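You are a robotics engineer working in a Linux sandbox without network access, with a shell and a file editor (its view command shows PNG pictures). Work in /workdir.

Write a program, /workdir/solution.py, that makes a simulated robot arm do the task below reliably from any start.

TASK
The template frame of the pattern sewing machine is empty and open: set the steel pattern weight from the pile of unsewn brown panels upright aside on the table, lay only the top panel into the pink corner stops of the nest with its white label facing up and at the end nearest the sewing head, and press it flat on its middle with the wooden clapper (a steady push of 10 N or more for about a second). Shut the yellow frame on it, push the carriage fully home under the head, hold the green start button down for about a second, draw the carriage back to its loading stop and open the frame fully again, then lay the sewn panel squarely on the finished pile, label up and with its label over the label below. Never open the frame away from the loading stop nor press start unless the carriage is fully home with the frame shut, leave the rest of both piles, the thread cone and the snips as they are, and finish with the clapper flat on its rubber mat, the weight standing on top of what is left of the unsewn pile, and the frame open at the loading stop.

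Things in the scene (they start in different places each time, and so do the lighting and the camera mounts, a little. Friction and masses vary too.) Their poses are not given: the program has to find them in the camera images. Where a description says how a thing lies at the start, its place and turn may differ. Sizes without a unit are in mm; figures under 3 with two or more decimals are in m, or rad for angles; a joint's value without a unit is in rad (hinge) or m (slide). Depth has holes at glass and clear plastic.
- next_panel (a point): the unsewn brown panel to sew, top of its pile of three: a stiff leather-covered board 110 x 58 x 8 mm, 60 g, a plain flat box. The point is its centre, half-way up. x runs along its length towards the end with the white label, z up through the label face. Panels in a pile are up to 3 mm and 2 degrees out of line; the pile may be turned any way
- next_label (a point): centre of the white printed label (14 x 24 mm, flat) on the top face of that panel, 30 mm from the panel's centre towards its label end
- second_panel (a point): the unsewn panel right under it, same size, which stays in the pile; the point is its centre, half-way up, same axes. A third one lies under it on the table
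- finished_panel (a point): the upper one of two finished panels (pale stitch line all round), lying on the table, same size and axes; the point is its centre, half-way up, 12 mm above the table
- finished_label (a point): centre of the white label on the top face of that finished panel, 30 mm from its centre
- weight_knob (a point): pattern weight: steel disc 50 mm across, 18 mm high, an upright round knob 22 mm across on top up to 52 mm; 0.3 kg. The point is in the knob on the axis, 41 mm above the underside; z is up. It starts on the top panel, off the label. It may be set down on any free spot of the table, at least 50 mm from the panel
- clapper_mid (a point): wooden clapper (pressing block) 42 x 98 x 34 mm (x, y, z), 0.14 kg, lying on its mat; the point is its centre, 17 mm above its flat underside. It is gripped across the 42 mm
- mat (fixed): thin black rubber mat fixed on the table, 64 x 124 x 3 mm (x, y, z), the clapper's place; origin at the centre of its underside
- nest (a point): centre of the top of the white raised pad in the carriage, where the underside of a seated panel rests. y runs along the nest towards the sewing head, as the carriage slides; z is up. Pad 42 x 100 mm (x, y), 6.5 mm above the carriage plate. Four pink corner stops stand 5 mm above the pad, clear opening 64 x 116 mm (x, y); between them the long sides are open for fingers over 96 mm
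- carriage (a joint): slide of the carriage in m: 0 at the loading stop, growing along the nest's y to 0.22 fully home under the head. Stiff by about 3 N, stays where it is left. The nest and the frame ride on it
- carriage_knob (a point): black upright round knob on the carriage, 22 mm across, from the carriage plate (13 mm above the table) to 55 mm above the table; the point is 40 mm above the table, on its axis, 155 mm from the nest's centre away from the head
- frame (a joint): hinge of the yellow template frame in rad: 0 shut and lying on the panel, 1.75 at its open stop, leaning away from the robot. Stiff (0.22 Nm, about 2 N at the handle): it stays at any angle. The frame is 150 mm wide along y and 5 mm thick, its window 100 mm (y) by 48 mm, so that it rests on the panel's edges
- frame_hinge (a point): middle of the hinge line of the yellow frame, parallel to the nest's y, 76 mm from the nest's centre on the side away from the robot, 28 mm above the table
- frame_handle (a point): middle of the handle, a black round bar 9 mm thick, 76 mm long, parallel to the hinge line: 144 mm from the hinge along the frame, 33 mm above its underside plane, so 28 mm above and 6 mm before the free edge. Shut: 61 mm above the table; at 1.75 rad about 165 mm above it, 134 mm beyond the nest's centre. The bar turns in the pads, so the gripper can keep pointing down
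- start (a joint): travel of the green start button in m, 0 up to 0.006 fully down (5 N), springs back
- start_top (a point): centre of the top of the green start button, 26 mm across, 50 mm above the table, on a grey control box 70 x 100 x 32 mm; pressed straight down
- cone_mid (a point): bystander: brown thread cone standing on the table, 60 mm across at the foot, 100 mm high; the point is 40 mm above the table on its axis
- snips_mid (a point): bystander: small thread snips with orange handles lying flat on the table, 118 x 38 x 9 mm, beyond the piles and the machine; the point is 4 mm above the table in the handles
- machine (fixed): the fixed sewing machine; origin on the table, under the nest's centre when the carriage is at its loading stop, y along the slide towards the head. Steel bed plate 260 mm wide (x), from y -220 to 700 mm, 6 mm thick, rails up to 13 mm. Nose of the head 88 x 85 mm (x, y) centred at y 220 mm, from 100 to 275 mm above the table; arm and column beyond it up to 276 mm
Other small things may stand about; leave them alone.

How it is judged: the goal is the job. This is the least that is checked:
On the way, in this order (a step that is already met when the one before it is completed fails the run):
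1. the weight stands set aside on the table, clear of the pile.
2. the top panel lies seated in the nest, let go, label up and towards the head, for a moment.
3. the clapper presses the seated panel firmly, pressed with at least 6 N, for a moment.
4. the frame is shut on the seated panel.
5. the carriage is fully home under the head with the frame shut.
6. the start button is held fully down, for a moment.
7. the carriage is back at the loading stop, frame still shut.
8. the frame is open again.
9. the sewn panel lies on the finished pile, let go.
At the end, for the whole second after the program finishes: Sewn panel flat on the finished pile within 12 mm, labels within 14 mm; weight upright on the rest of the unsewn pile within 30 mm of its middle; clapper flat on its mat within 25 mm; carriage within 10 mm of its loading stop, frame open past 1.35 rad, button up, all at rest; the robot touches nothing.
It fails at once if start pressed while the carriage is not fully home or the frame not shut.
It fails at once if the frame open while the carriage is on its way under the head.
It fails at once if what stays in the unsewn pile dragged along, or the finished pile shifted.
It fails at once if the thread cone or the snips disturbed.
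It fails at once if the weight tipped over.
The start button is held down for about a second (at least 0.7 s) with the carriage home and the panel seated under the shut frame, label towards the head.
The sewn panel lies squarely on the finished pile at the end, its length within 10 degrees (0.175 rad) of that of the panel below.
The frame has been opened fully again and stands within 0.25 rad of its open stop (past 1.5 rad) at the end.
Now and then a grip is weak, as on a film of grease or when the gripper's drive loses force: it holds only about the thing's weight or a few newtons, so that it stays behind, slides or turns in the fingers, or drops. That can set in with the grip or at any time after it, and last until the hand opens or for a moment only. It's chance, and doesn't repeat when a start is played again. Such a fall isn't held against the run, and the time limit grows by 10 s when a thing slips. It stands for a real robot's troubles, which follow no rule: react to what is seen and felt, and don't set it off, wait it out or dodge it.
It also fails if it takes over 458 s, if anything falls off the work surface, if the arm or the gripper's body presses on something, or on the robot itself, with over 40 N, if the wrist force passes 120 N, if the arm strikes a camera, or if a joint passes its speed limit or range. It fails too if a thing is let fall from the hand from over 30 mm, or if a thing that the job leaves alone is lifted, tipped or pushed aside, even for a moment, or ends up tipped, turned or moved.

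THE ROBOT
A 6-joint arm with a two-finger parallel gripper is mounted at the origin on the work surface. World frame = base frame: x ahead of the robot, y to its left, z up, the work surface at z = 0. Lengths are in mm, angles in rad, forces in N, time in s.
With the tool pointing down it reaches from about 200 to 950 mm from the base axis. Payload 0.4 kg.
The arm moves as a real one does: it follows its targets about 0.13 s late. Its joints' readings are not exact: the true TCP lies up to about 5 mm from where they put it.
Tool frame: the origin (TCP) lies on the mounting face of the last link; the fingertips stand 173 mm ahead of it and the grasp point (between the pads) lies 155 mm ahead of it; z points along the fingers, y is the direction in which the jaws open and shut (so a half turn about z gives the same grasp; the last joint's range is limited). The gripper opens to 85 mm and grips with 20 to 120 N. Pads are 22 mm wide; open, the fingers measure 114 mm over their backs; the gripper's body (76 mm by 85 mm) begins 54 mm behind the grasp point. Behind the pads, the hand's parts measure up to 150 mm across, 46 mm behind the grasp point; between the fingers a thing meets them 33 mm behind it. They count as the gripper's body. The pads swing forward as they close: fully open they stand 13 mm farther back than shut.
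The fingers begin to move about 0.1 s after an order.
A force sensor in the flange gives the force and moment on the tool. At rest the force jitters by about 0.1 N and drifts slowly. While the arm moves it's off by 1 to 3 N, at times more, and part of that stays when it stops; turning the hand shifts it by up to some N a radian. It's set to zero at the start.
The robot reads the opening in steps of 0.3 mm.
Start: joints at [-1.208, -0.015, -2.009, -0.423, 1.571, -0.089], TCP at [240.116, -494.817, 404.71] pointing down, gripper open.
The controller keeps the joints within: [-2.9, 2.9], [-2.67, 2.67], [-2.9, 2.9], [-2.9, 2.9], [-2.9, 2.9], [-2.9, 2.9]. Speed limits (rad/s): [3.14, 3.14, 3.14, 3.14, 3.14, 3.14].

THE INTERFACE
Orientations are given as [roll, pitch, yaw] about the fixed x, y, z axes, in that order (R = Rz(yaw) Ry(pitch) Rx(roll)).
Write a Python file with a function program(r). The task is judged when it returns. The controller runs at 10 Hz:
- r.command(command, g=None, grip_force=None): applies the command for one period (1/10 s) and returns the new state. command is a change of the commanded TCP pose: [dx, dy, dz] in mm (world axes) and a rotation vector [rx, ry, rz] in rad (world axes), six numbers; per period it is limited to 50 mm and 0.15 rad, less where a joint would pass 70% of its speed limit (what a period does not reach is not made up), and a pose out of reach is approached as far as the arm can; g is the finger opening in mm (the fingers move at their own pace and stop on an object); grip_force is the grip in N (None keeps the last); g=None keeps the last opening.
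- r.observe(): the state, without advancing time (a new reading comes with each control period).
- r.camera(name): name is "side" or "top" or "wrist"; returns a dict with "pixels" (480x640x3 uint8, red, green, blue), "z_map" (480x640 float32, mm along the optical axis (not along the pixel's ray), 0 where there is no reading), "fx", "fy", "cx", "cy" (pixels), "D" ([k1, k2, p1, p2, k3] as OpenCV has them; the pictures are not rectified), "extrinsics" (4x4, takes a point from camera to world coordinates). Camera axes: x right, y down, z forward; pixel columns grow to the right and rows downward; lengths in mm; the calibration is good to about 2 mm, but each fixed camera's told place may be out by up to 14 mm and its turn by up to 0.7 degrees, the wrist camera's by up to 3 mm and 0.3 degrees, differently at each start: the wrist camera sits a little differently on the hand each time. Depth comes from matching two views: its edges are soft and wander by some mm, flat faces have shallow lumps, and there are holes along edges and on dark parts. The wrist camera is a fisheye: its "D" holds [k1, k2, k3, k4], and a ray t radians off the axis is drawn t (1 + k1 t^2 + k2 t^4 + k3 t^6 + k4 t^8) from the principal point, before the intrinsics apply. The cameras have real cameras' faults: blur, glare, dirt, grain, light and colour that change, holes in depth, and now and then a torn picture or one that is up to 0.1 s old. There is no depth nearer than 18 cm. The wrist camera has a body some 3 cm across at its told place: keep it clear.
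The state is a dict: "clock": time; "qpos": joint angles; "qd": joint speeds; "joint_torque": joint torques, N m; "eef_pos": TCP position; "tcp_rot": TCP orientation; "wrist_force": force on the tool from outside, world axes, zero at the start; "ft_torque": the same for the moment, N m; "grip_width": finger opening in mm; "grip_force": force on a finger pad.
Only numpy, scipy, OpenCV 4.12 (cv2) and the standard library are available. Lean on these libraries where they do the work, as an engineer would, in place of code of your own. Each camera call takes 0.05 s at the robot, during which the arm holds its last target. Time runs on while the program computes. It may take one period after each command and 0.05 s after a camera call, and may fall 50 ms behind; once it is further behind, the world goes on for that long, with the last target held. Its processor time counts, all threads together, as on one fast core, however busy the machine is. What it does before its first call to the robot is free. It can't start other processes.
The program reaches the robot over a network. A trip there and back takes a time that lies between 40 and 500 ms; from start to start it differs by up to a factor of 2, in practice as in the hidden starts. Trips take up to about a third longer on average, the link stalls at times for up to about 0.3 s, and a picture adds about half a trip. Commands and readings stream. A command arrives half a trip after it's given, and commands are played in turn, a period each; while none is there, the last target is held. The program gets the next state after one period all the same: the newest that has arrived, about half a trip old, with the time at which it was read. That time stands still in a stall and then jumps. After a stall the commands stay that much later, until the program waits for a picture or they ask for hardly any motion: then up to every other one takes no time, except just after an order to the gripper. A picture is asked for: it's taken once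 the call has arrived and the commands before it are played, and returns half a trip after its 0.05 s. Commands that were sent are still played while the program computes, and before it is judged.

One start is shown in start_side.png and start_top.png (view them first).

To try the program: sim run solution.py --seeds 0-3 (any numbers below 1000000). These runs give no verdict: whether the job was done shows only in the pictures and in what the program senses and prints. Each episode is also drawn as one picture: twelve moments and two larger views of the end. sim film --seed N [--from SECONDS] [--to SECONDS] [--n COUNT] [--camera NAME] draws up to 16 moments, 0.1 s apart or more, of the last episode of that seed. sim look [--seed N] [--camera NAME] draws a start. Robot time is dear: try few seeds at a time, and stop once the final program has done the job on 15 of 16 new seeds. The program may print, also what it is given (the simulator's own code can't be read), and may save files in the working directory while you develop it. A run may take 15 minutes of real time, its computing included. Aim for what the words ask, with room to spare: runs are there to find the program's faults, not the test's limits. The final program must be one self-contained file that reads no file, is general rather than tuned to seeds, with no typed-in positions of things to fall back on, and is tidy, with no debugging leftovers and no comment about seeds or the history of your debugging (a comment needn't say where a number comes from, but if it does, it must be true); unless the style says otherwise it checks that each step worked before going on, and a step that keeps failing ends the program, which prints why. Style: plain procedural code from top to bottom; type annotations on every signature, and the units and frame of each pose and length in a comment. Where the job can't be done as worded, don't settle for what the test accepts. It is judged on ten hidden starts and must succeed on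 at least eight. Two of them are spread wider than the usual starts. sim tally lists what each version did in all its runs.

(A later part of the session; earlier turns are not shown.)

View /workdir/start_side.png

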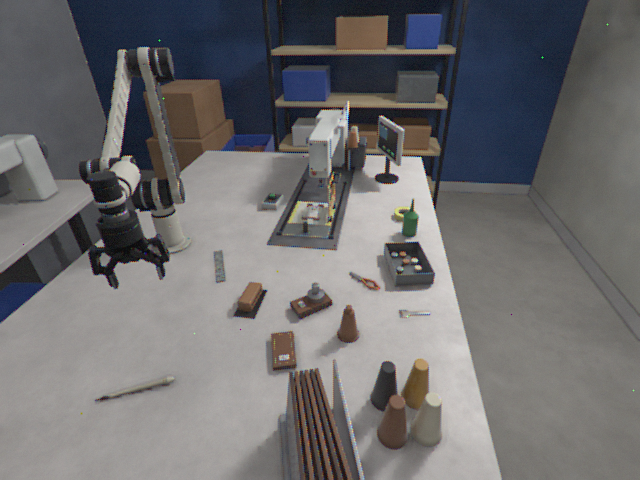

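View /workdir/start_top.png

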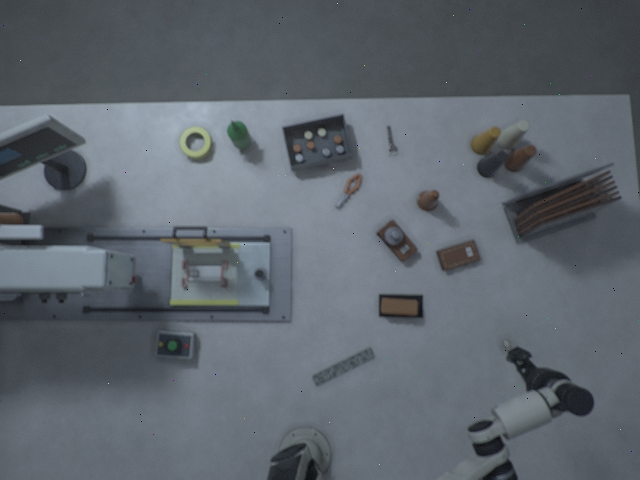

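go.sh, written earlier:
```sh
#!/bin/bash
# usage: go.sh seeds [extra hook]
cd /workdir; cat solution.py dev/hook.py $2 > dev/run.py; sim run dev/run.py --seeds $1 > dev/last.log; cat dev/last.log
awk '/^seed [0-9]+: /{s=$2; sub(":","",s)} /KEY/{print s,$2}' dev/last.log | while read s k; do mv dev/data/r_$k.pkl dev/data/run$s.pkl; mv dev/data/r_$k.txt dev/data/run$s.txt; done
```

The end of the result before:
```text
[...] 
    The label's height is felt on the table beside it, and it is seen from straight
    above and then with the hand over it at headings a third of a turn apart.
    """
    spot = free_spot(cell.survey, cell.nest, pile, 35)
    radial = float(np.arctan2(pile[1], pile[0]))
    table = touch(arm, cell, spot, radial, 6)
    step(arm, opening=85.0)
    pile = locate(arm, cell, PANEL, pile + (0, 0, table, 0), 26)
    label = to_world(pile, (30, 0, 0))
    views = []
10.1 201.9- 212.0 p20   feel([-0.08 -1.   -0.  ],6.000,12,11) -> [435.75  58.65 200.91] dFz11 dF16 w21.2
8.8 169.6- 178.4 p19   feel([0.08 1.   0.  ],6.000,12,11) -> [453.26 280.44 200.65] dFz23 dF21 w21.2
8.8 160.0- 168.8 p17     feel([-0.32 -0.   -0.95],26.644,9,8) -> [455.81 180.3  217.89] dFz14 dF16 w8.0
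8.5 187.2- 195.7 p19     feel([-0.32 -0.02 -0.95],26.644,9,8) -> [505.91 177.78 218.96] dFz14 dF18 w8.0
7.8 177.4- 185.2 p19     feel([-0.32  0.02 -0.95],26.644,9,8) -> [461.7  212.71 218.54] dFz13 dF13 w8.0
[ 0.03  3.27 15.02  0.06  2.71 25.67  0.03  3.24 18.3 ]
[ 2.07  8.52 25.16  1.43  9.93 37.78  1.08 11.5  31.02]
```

```bash
cd /workdir && wc solution.py && sed -n 1,420p solution.py
```

```bash
cd /workdir && sed -n 421,800p solution.py
```

```bash
cd /workdir && sed -n '801,$p' solution.py; cat dev/go.sh dev/hook.py dev/ed.py
```

```text
 1209  7664 57882 solution.py
"""Sew one panel on the pattern sewing machine.

Units are mm, rad, N and s throughout.  "World" is the robot's base frame as
the joint readings give it.  A pose is the array [x, y, z, yaw]: an origin in
the world and a turn about the vertical.  The hand always points down; its yaw
is the heading of the tool's x axis (the camera's side), and the jaws close
across that heading.
"""
from dataclasses import dataclass, field
from typing import Any, Iterator

import cv2
import numpy as np
from scipy import ndimage, optimize
from scipy.spatial.transform import Rotation

Array = np.ndarray
Picture = dict[str, Any]

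# The hand; lengths in mm, tool frame.
TIP = 173.0                        # TCP to the shut fingertips
CAMERA = np.array([82.0, -23.0, 31.0])  # wrist camera's nominal place
WRIST_RANGE = 2.82                 # rad of the last joint that are used
CRUISE = 290.0                     # TCP height at which the empty hand clears the things on the table
OVER_FRAME = 368.0                 # TCP height at which it clears the frame at any angle
DOWN = np.array([0.0, 0.0, -1.0])
TRIES = 4                          # of each step
PRESS = 16.0                       # N of the clapper on the panel
STIFFNESS = 14.0                   # N/mm of the arm against a vertical push
PARK = np.array([50.0, -500.0, 400.0])  # TCP, world, out of the top camera's way

# The top camera's map of the table; mm, world.
MAP_LOW = np.array([150.0, -750.0])
MAP_HIGH = np.array([950.0, 650.0])
CELL = 2.0


class StepFailed(Exception):
    """A step of the job could not be done."""


@dataclass
class Arm:
    """The robot and what is known about it."""
    r: Any
    state: dict[str, Any]   # newest reading
    pos: Array              # commanded TCP position, mm, world
    yaw: float              # commanded heading, rad, not wrapped
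    # Correction to the wrist camera's told pose: shift (mm), turn (rad), camera frame.
    mount: Array = field(default_factory=lambda: np.zeros(6))
    # Readings since the list was last cleared: TCP pose (world) and finger opening (mm).
    trail: list[tuple[Array, float]] = field(default_factory=list)


@dataclass
class Survey:
    """The table seen from the top camera, on the map's grid ([x, y] cells)."""
    height: Array           # mm above the table
    unseen: Array           # True where the depth has a hole
    colour: Array           # RGB as a share of the bare table's
    # What to add to a place on the map to have it in the world, mm.
    shift: Array = field(default_factory=lambda: np.zeros(2))


# ---------------------------------------------------------------- geometry

def wrap(angle: float, period: float = 2 * np.pi) -> float:
    """The angle brought within half a period of zero."""
    return (angle + period / 2) % period - period / 2


def heading(yaw: float) -> Array:
    """Horizontal unit vector, world."""
    return np.array([np.cos(yaw), np.sin(yaw), 0.0])


def to_world(pose: Array, points: Any) -> Array:
    """Points given in the pose's frame (mm), in the world."""
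    return pose[:3] + np.asarray(points, float) @ Rotation.from_euler("z", pose[3]).as_matrix().T


def to_local(pose: Array, points: Array) -> Array:
    """Points given in the world (mm), in the pose's frame."""
    return (points - pose[:3]) @ Rotation.from_euler("z", pose[3]).as_matrix()


def reach_of_tips(opening: float) -> float:
    """TCP to fingertips (mm) at an opening (mm): the pads swing on an arc."""
    return TIP - 56.8 + float(np.sqrt(57.15 ** 2 - (opening / 2 - 6.2) ** 2))


def wrist_yaws(place: Array, yaw: float, period: float) -> list[float]:
    """The headings yaw + k * period that the last joint allows over a place (mm, world)."""
    base = np.arctan2(place[1], place[0]) - 50.0 / np.hypot(place[0], place[1])
    turns = wrap(yaw, period) + period * np.arange(-12, 13)
    return [round(float(turn), 6) for turn in turns if abs(turn - base) < WRIST_RANGE]


# ------------------------------------------------------------------ motion

def step(arm: Arm, shift: Any = (0, 0, 0), turn: float = 0.0,
         opening: float | None = None, force: float | None = None) -> None:
    """One control period: shift in mm (world), turn in rad, opening in mm, force in N."""
    arm.state = arm.r.command([*map(float, shift), 0.0, 0.0, float(turn)], opening, force)
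    arm.pos = arm.pos + shift
    arm.yaw += turn
    arm.trail.append((np.append(arm.state["eef_pos"], arm.state["tcp_rot"][2]), arm.state["grip_width"]))


def pause(arm: Arm, periods: int) -> None:
    """Hold the target."""
    for _ in range(periods):
        step(arm)


def ease(periods: float) -> Array:
    """Shares of a smooth move that are done after each of its periods."""
    count = max(2, int(np.ceil(periods)))
    return (1 - np.cos(np.linspace(0, np.pi, count + 1)[1:])) / 2


def move(arm: Arm, target: Array, yaw: float | None = None, speed: float = 200.0) -> None:
    """Send the TCP straight to a target (mm, world) at a mean speed in mm/s."""
    start, start_yaw = arm.pos, arm.yaw
    turn = 0.0 if yaw is None else yaw - start_yaw
    length = float(np.linalg.norm(target - start))
    if length < 0.05 and abs(turn) < 1e-3:
        return
    for share in ease(10 * max(length / speed, np.sqrt(length / 180.0), abs(turn) / 0.85)):
        step(arm, start + share * (target - start) - arm.pos, start_yaw + share * turn - arm.yaw)


def move_to_height(arm: Arm, z: float, speed: float = 200.0) -> None:
    """Send the TCP straight up or down to z (mm, world)."""
    move(arm, np.array([*arm.pos[:2], z]), speed=speed)


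def settle(arm: Arm) -> None:
    """Wait until the readings show the arm at rest at its target."""
    for _ in range(16):
        step(arm)
        if (np.linalg.norm(arm.state["eef_pos"] - arm.pos) < 1.2
                and abs(wrap(arm.state["tcp_rot"][2] - arm.yaw)) < 0.01
                and np.abs(arm.state["qd"]).max() < 0.015):
            return


def mean_force(arm: Arm, periods: int = 3) -> Array:
    """Wrist force (N, world) averaged while the target is held."""
    forces = []
    for _ in range(periods):
        step(arm)
        forces.append(arm.state["wrist_force"])
    return np.mean(forces, axis=0)


def set_fingers(arm: Arm, opening: float, force: float | None = None) -> float:
    """Order an opening (mm) and return the width at which the fingers stop."""
    widths = [arm.state["grip_width"]]
    ordered = arm.state["clock"]
    step(arm, opening=opening, force=force)
    clock = ordered
    while arm.state["clock"] < ordered + 4.0:
        step(arm)
        if arm.state["clock"] == clock:
            continue
        clock = arm.state["clock"]
        widths.append(arm.state["grip_width"])
        began = abs(widths[-1] - widths[0]) > 1.0 or clock > ordered + 1.5
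        if abs(widths[-1] - opening) < 0.8 or (began and len(widths) > 3 and np.ptp(widths[-3:]) < 0.4):
            break
    return arm.state["grip_width"]


def feel(arm: Arm, way: Array, brisk: float, slow: float, limit: float) -> Array | None:
    """Creep along a unit vector (world), `brisk` and then `slow` mm, until `limit` N push back.

    The target is kept within a short lead of the readings (longer sideways, where
    the arm is softer), which bounds the force whatever the link's delay.  Returns
    the TCP position read at the contact (mm, world), or None if nothing was met.
    """
    settle(arm)
    rest = mean_force(arm, 2)
    start = arm.pos @ way
    lag = (arm.pos - arm.state["eef_pos"]) @ way
    for _ in range(400):
        gone = arm.pos @ way - start
        ahead = (arm.pos - arm.state["eef_pos"]) @ way - lag
        if gone > brisk + slow - 0.01 and ahead < 0.5:
            break
        lead = np.clip(brisk - (gone - ahead), 1.5, 4.5) * (2 - abs(way[2]))
        step(arm, way * min(np.clip(lead - ahead, 0.08, lead / 4), brisk + slow - gone))
        if (rest - arm.state["wrist_force"]) @ way > limit:
            contact = arm.state["eef_pos"].copy()
            step(arm, -way * max((arm.pos - contact) @ way - lag - 0.2, 0.0))
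            return contact
    return None


# ----------------------------------------------------------------- cameras

def intrinsics(picture: Picture) -> Array:
    """OpenCV's camera matrix."""
    return np.array([[picture["fx"], 0, picture["cx"]], [0, picture["fy"], picture["cy"]], [0, 0, 1.0]])


def project(picture: Picture, points: Array) -> Array:
    """Pixels at which points (mm, world) are drawn."""
    pose = picture["extrinsics"]
    local = (points.reshape(-1, 1, 3) - pose[:3, 3]) @ pose[:3, :3]
    lens = cv2.fisheye if len(picture["D"]) == 4 else cv2
    pixels = lens.projectPoints(local, np.zeros(3), np.zeros(3), intrinsics(picture), np.asarray(picture["D"]))[0]
    return pixels.reshape(*points.shape[:-1], 2)


def remounted(picture: Picture, mount: Array) -> Picture:
    """The picture with its camera shifted (mm) and turned (rad) in the camera frame."""
    change = np.eye(4)
    change[:3, :3] = Rotation.from_rotvec(mount[3:]).as_matrix()
    change[:3, 3] = mount[:3]
    return {**picture, "extrinsics": picture["extrinsics"] @ change}


def snap(arm: Arm) -> Picture:
    """A wrist picture with the arm at rest in free air; motion that was not reached is written off."""
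    pause(arm, 5)
    picture = remounted(arm.r.camera("wrist"), arm.mount)
    step(arm)
    if np.linalg.norm(arm.state["eef_pos"] - arm.pos) > 2.5 and np.abs(arm.state["qd"]).max() < 0.015:
        arm.pos = arm.state["eef_pos"].copy()
    return picture


def snaps(arm: Arm) -> Iterator[Picture]:
    """Wrist pictures from where the hand is, then from further aside, where glare falls elsewhere."""
    outward = heading(np.arctan2(arm.pos[1], arm.pos[0]))
    aside = outward * (-30 if arm.pos @ outward > 340 else 30)
    for attempt in range(TRIES):
        if attempt:
            move(arm, arm.pos + aside)
        yield snap(arm)


def make_survey(picture: Picture) -> Survey:
    """Height and colour maps from a top picture, levelled on the table's own plane."""
    rows, columns = np.nonzero(picture["z_map"] > 0)
    pixels = np.stack([columns, rows], axis=1).astype(np.float32)[:, None]
    rays = cv2.undistortPoints(pixels, intrinsics(picture), np.asarray(picture["D"]))[:, 0]
    local = np.c_[rays, np.ones(len(rays))] * picture["z_map"][rows, columns, None]
    pose = picture["extrinsics"].copy()
    table = local[::11] @ pose[:3, :3].T + pose[:3, 3]
    table = table[np.abs(table[:, 2]) < 35]
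    terms = np.c_[table[:, :2], np.ones(len(table))]
    flat = np.ones(len(table), bool)
    for tolerance in (8, 5, 3, 3):
        plane = np.linalg.lstsq(terms[flat], table[flat, 2], rcond=None)[0]
        flat = np.abs(terms @ plane - table[:, 2]) < tolerance
    pose[2, 3] -= plane @ [*pose[:2, 3], 1]
    pose[:3, :3] = Rotation.from_rotvec([-plane[1], plane[0], 0]).as_matrix() @ pose[:3, :3]

    points = local @ pose[:3, :3].T + pose[:3, 3]
    x, y = np.mgrid[MAP_LOW[0]:MAP_HIGH[0]:CELL, MAP_LOW[1]:MAP_HIGH[1]:CELL]
    cells = np.round((points[:, :2] - MAP_LOW) / CELL).astype(int)
    inside = ((cells >= 0) & (cells < x.shape)).all(axis=1)
    height = np.full(x.shape, -np.inf, np.float32)
    np.maximum.at(height, tuple(cells[inside].T), points[inside, 2])
    gap, nearest = ndimage.distance_transform_edt(np.isinf(height), return_indices=True)
    height = cv2.medianBlur(height[tuple(nearest)], 5)

    grid = project({**picture, "extrinsics": pose}, np.dstack([x, y, np.full_like(x, 22.0)]))
    colour = cv2.remap(cv2.medianBlur(picture["pixels"], 3), grid.astype(np.float32), None,
                       cv2.INTER_LINEAR).astype(np.float32) + 4
    return Survey(height, gap > 2, colour / np.median(colour[np.abs(height) < 4], axis=0))


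# ------------------------------------------------- rough finding, from above

def redness(colour: Array) -> Array:
    """How far red outweighs green, as a share of the brightness."""
    return (colour[..., 0] - colour[..., 1]) / colour.sum(axis=-1)


def map_places(survey: Survey, mask: Array) -> Array:
    """Places (x, y in mm, world) of the masked cells."""
    return MAP_LOW + survey.shift + CELL * np.argwhere(mask)


def distance_map(survey: Survey, place: Array) -> Array:
    """Each cell's horizontal distance (mm) from a place in the world."""
    x, y = np.indices(survey.height.shape, sparse=True)
    cell = (place[:2] - survey.shift - MAP_LOW) / CELL
    return CELL * np.hypot(x - cell[0], y - cell[1])


def find_blocks(survey: Survey) -> dict[str, Array]:
    """Poses (world) of the tops of both piles, the clapper and the weight, as far as they are seen."""
    red = redness(survey.colour)
    raised = ndimage.binary_fill_holes(np.where(survey.unseen, red > 0.04, survey.height > 10))
    labels, count = ndimage.label(ndimage.binary_opening(raised, iterations=4))
    # Length, width, height of the top face and greatest height, mm, as soft depth shows them.
    looks = {"unsewn": (115, 64, 24, 67), "finished": (112, 60, 16, 20), "clapper": (106, 51, 34, 39)}
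    found, misfits = {}, dict.fromkeys(looks, 16.0)
    for index in range(1, count + 1):
        blob = labels == index
        centre, sides, degrees = cv2.minAreaRect(map_places(survey, blob).astype(np.float32))
        if np.percentile(red[blob], 70) < 0.025:
            continue
        seen = np.array([max(sides), min(sides), *np.percentile(survey.height[blob], [50, 97])])
        yaw = np.radians(degrees + 90 * (sides[1] > sides[0]))
        for name, look in looks.items():
            misfit = np.sum(((seen - look) / [9, 7, 3.5, 9]) ** 2)
            if misfit < misfits[name]:
                misfits[name] = misfit
                found[name] = np.array([*centre, 37.0 if name == "clapper" else look[2], yaw])
                if name == "unsewn":
                    knob = blob & (survey.height > seen[3] - 18)
                    found["weight"] = np.array([*map_places(survey, knob).mean(axis=0), 76.0, yaw])
    return found


def find_machine(survey: Survey) -> Array:
    """Pose of the machine (world), by its pink stops, yellow strip, rails and knob."""
    colour = survey.colour
    grey = colour.mean(axis=2)
    cues = [np.clip(redness(colour), 0, 0.05),
            np.clip((colour[..., 1] - colour[..., 2]) / colour.sum(axis=2), 0, 0.1),
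            np.clip(1 - grey / cv2.blur(grey, (21, 21)), 0, 0.4)]
    half = 95
    dx, dy = CELL * np.mgrid[-half:half + 1, -half:half + 1]
    best = (-np.inf, None)
    for yaw in np.radians(np.arange(-32, 33, 2.0)):
        x, y = dx * np.cos(yaw) + dy * np.sin(yaw), dy * np.cos(yaw) - dx * np.sin(yaw)
        shapes = [np.exp(-((abs(x) - 27) / 10) ** 2 - ((abs(y) - 59) / 6) ** 2),
                  (abs(x + 79) < 8) & (abs(y) < 94),
                  ((abs(abs(x) - 100) < 7) & (abs(y) < 160)) | (np.hypot(x, y + 155) < 12)]
        score = sum(cv2.matchTemplate(cue, shape.astype(np.float32), cv2.TM_CCOEFF_NORMED)
                    for cue, shape in zip(cues, shapes))
        _, top, _, (column, row) = cv2.minMaxLoc(score)
        if top > best[0]:
            best = (top, np.array([*(MAP_LOW + survey.shift + CELL * np.array([row + half, column + half])), 0.0, yaw]))
    return best[1]


def find_button(survey: Survey) -> Array:
    """Pose of the start button's top (world): the greenest spot on a low, broad box."""
    colour = survey.colour
    green = (colour[..., 1] - np.maximum(colour[..., 0], colour[..., 2])) / colour.sum(axis=2)
    box = cv2.blur(((survey.height > 20) & (survey.height < 62)).astype(np.float32), (27, 27)) > 0.8
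    score = cv2.GaussianBlur(green, (0, 0), 3) * (box & (ndimage.maximum_filter(survey.height, 21) < 70))
    return np.array([*map_places(survey, score == score.max())[0], 50.0, 0.0])


def tallest(survey: Survey, start: Array, end: Array, radius: float) -> float:
    """Greatest height (mm) on the map within a radius (mm) of a straight way (world)."""
    way = np.zeros(survey.height.shape, np.uint8)
    ends = [tuple(int(cell) for cell in (place[:2] - survey.shift - MAP_LOW)[::-1] / CELL) for place in (start, end)]
    cv2.line(way, *ends, 1, int(2 * radius / CELL))
    return float(survey.height[way > 0].max(initial=0.0))


def cluttered(survey: Survey) -> Array:
    """True where something lies on the table, by its height, shade or colour."""
    grey = np.clip(cv2.blur(survey.colour.mean(axis=2), (3, 3)) * 128, 0, 255).astype(np.uint8)
    shade = np.abs(grey / np.maximum(cv2.medianBlur(grey, 25), 1) - 1)
    height = cv2.blur(np.where(survey.unseen, 0, survey.height), (5, 5))
    labels, _ = ndimage.label((shade > 0.1) | (height > 6) | (redness(survey.colour) > 0.04))
    return (labels > 0) & (np.bincount(labels.ravel())[labels] > 40)


def free_spot(survey: Survey, nest: Array, near: Array, room: float) -> Array:
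    """The bare place (mm, world) short of the machine, with `room` mm all round, that is handiest to `near`."""
    from_base = distance_map(survey, np.zeros(2))
    free = ((CELL * ndimage.distance_transform_edt(~cluttered(survey)) > room) & (from_base > 330) & (from_base < 720)
            & (CELL * ndimage.distance_transform_edt(survey.height < 48) > 105))
    spots = np.pad(map_places(survey, free)[::7], ((0, 0), (0, 1)))
    spots = spots[to_local(nest, spots)[:, 1] < -260 - room]
    if len(spots) == 0:
        raise StepFailed("there is no free spot on the table")
    spots = spots[np.argsort(np.linalg.norm(spots[:, :2] - near[:2], axis=1))[:300:5]]
    return spots[np.argmin([np.linalg.norm(spot[:2] - near[:2]) + 2 * tallest(survey, near, spot, 45) for spot in spots])]


# ------------------------------------------- fine finding, with the wrist camera
#
# A model is an array with one row per edge sample: its place (3 values, mm, the
# thing's frame), its outward normal (3) and the RGB weights (3) of a cue that is
# higher inside the edge than outside.

DARK = (-0.33, -0.33, -0.33)
WHITE = (0.0, 0.3, 0.7)
BROWN = (0.6, -0.2, -1.0)
WOOD = (1.5, 0.0, -1.5)
PINK = (1.5, -1.2, -0.6)
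YELLOW = (0.5, 0.5, -1.0)
GREEN = (-1.0, 1.5, -0.5)


def edge(start: Any, end: Any, normal: Any, cue: Any, spacing: float = 3.0) -> Array:
    """Model of a straight edge between two places (mm)."""
    count = max(2, int(np.linalg.norm(np.subtract(end, start)) / spacing))
    places = np.linspace(start, end, count + 2)[1:-1]
    return np.hstack([places, np.tile([*normal, *cue], (count, 1))])


def rectangle(centre: Any, size: Any, cue: Any, spacing: float = 3.0) -> Array:
    """Model of a level rectangle: centre (x, y, z) and size (x, y) in mm."""
    x, y = np.array([size[0] / 2, 0, 0]), np.array([0, size[1] / 2, 0])
    return np.vstack([edge(centre + out - along, centre + out + along, out / np.linalg.norm(out), cue, spacing)
                      for out, along in ((x, y), (-x, y), (y, x), (-y, x))])


def circle(centre: Any, radius: float, cue: Any, count: int = 40) -> Array:
    """Model of a level circle (mm)."""
    normals = np.array([heading(angle) for angle in np.arange(count) * 2 * np.pi / count])
    return np.hstack([centre + radius * normals, normals, np.tile(cue, (count, 1))])


def colours_at(picture: Picture, places: Array, turns: Array, origins: Array, blur: float) -> Array:
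    """RGB, as a share of the usual brightness, at a thing's places (mm, its frame) for each placement.
```

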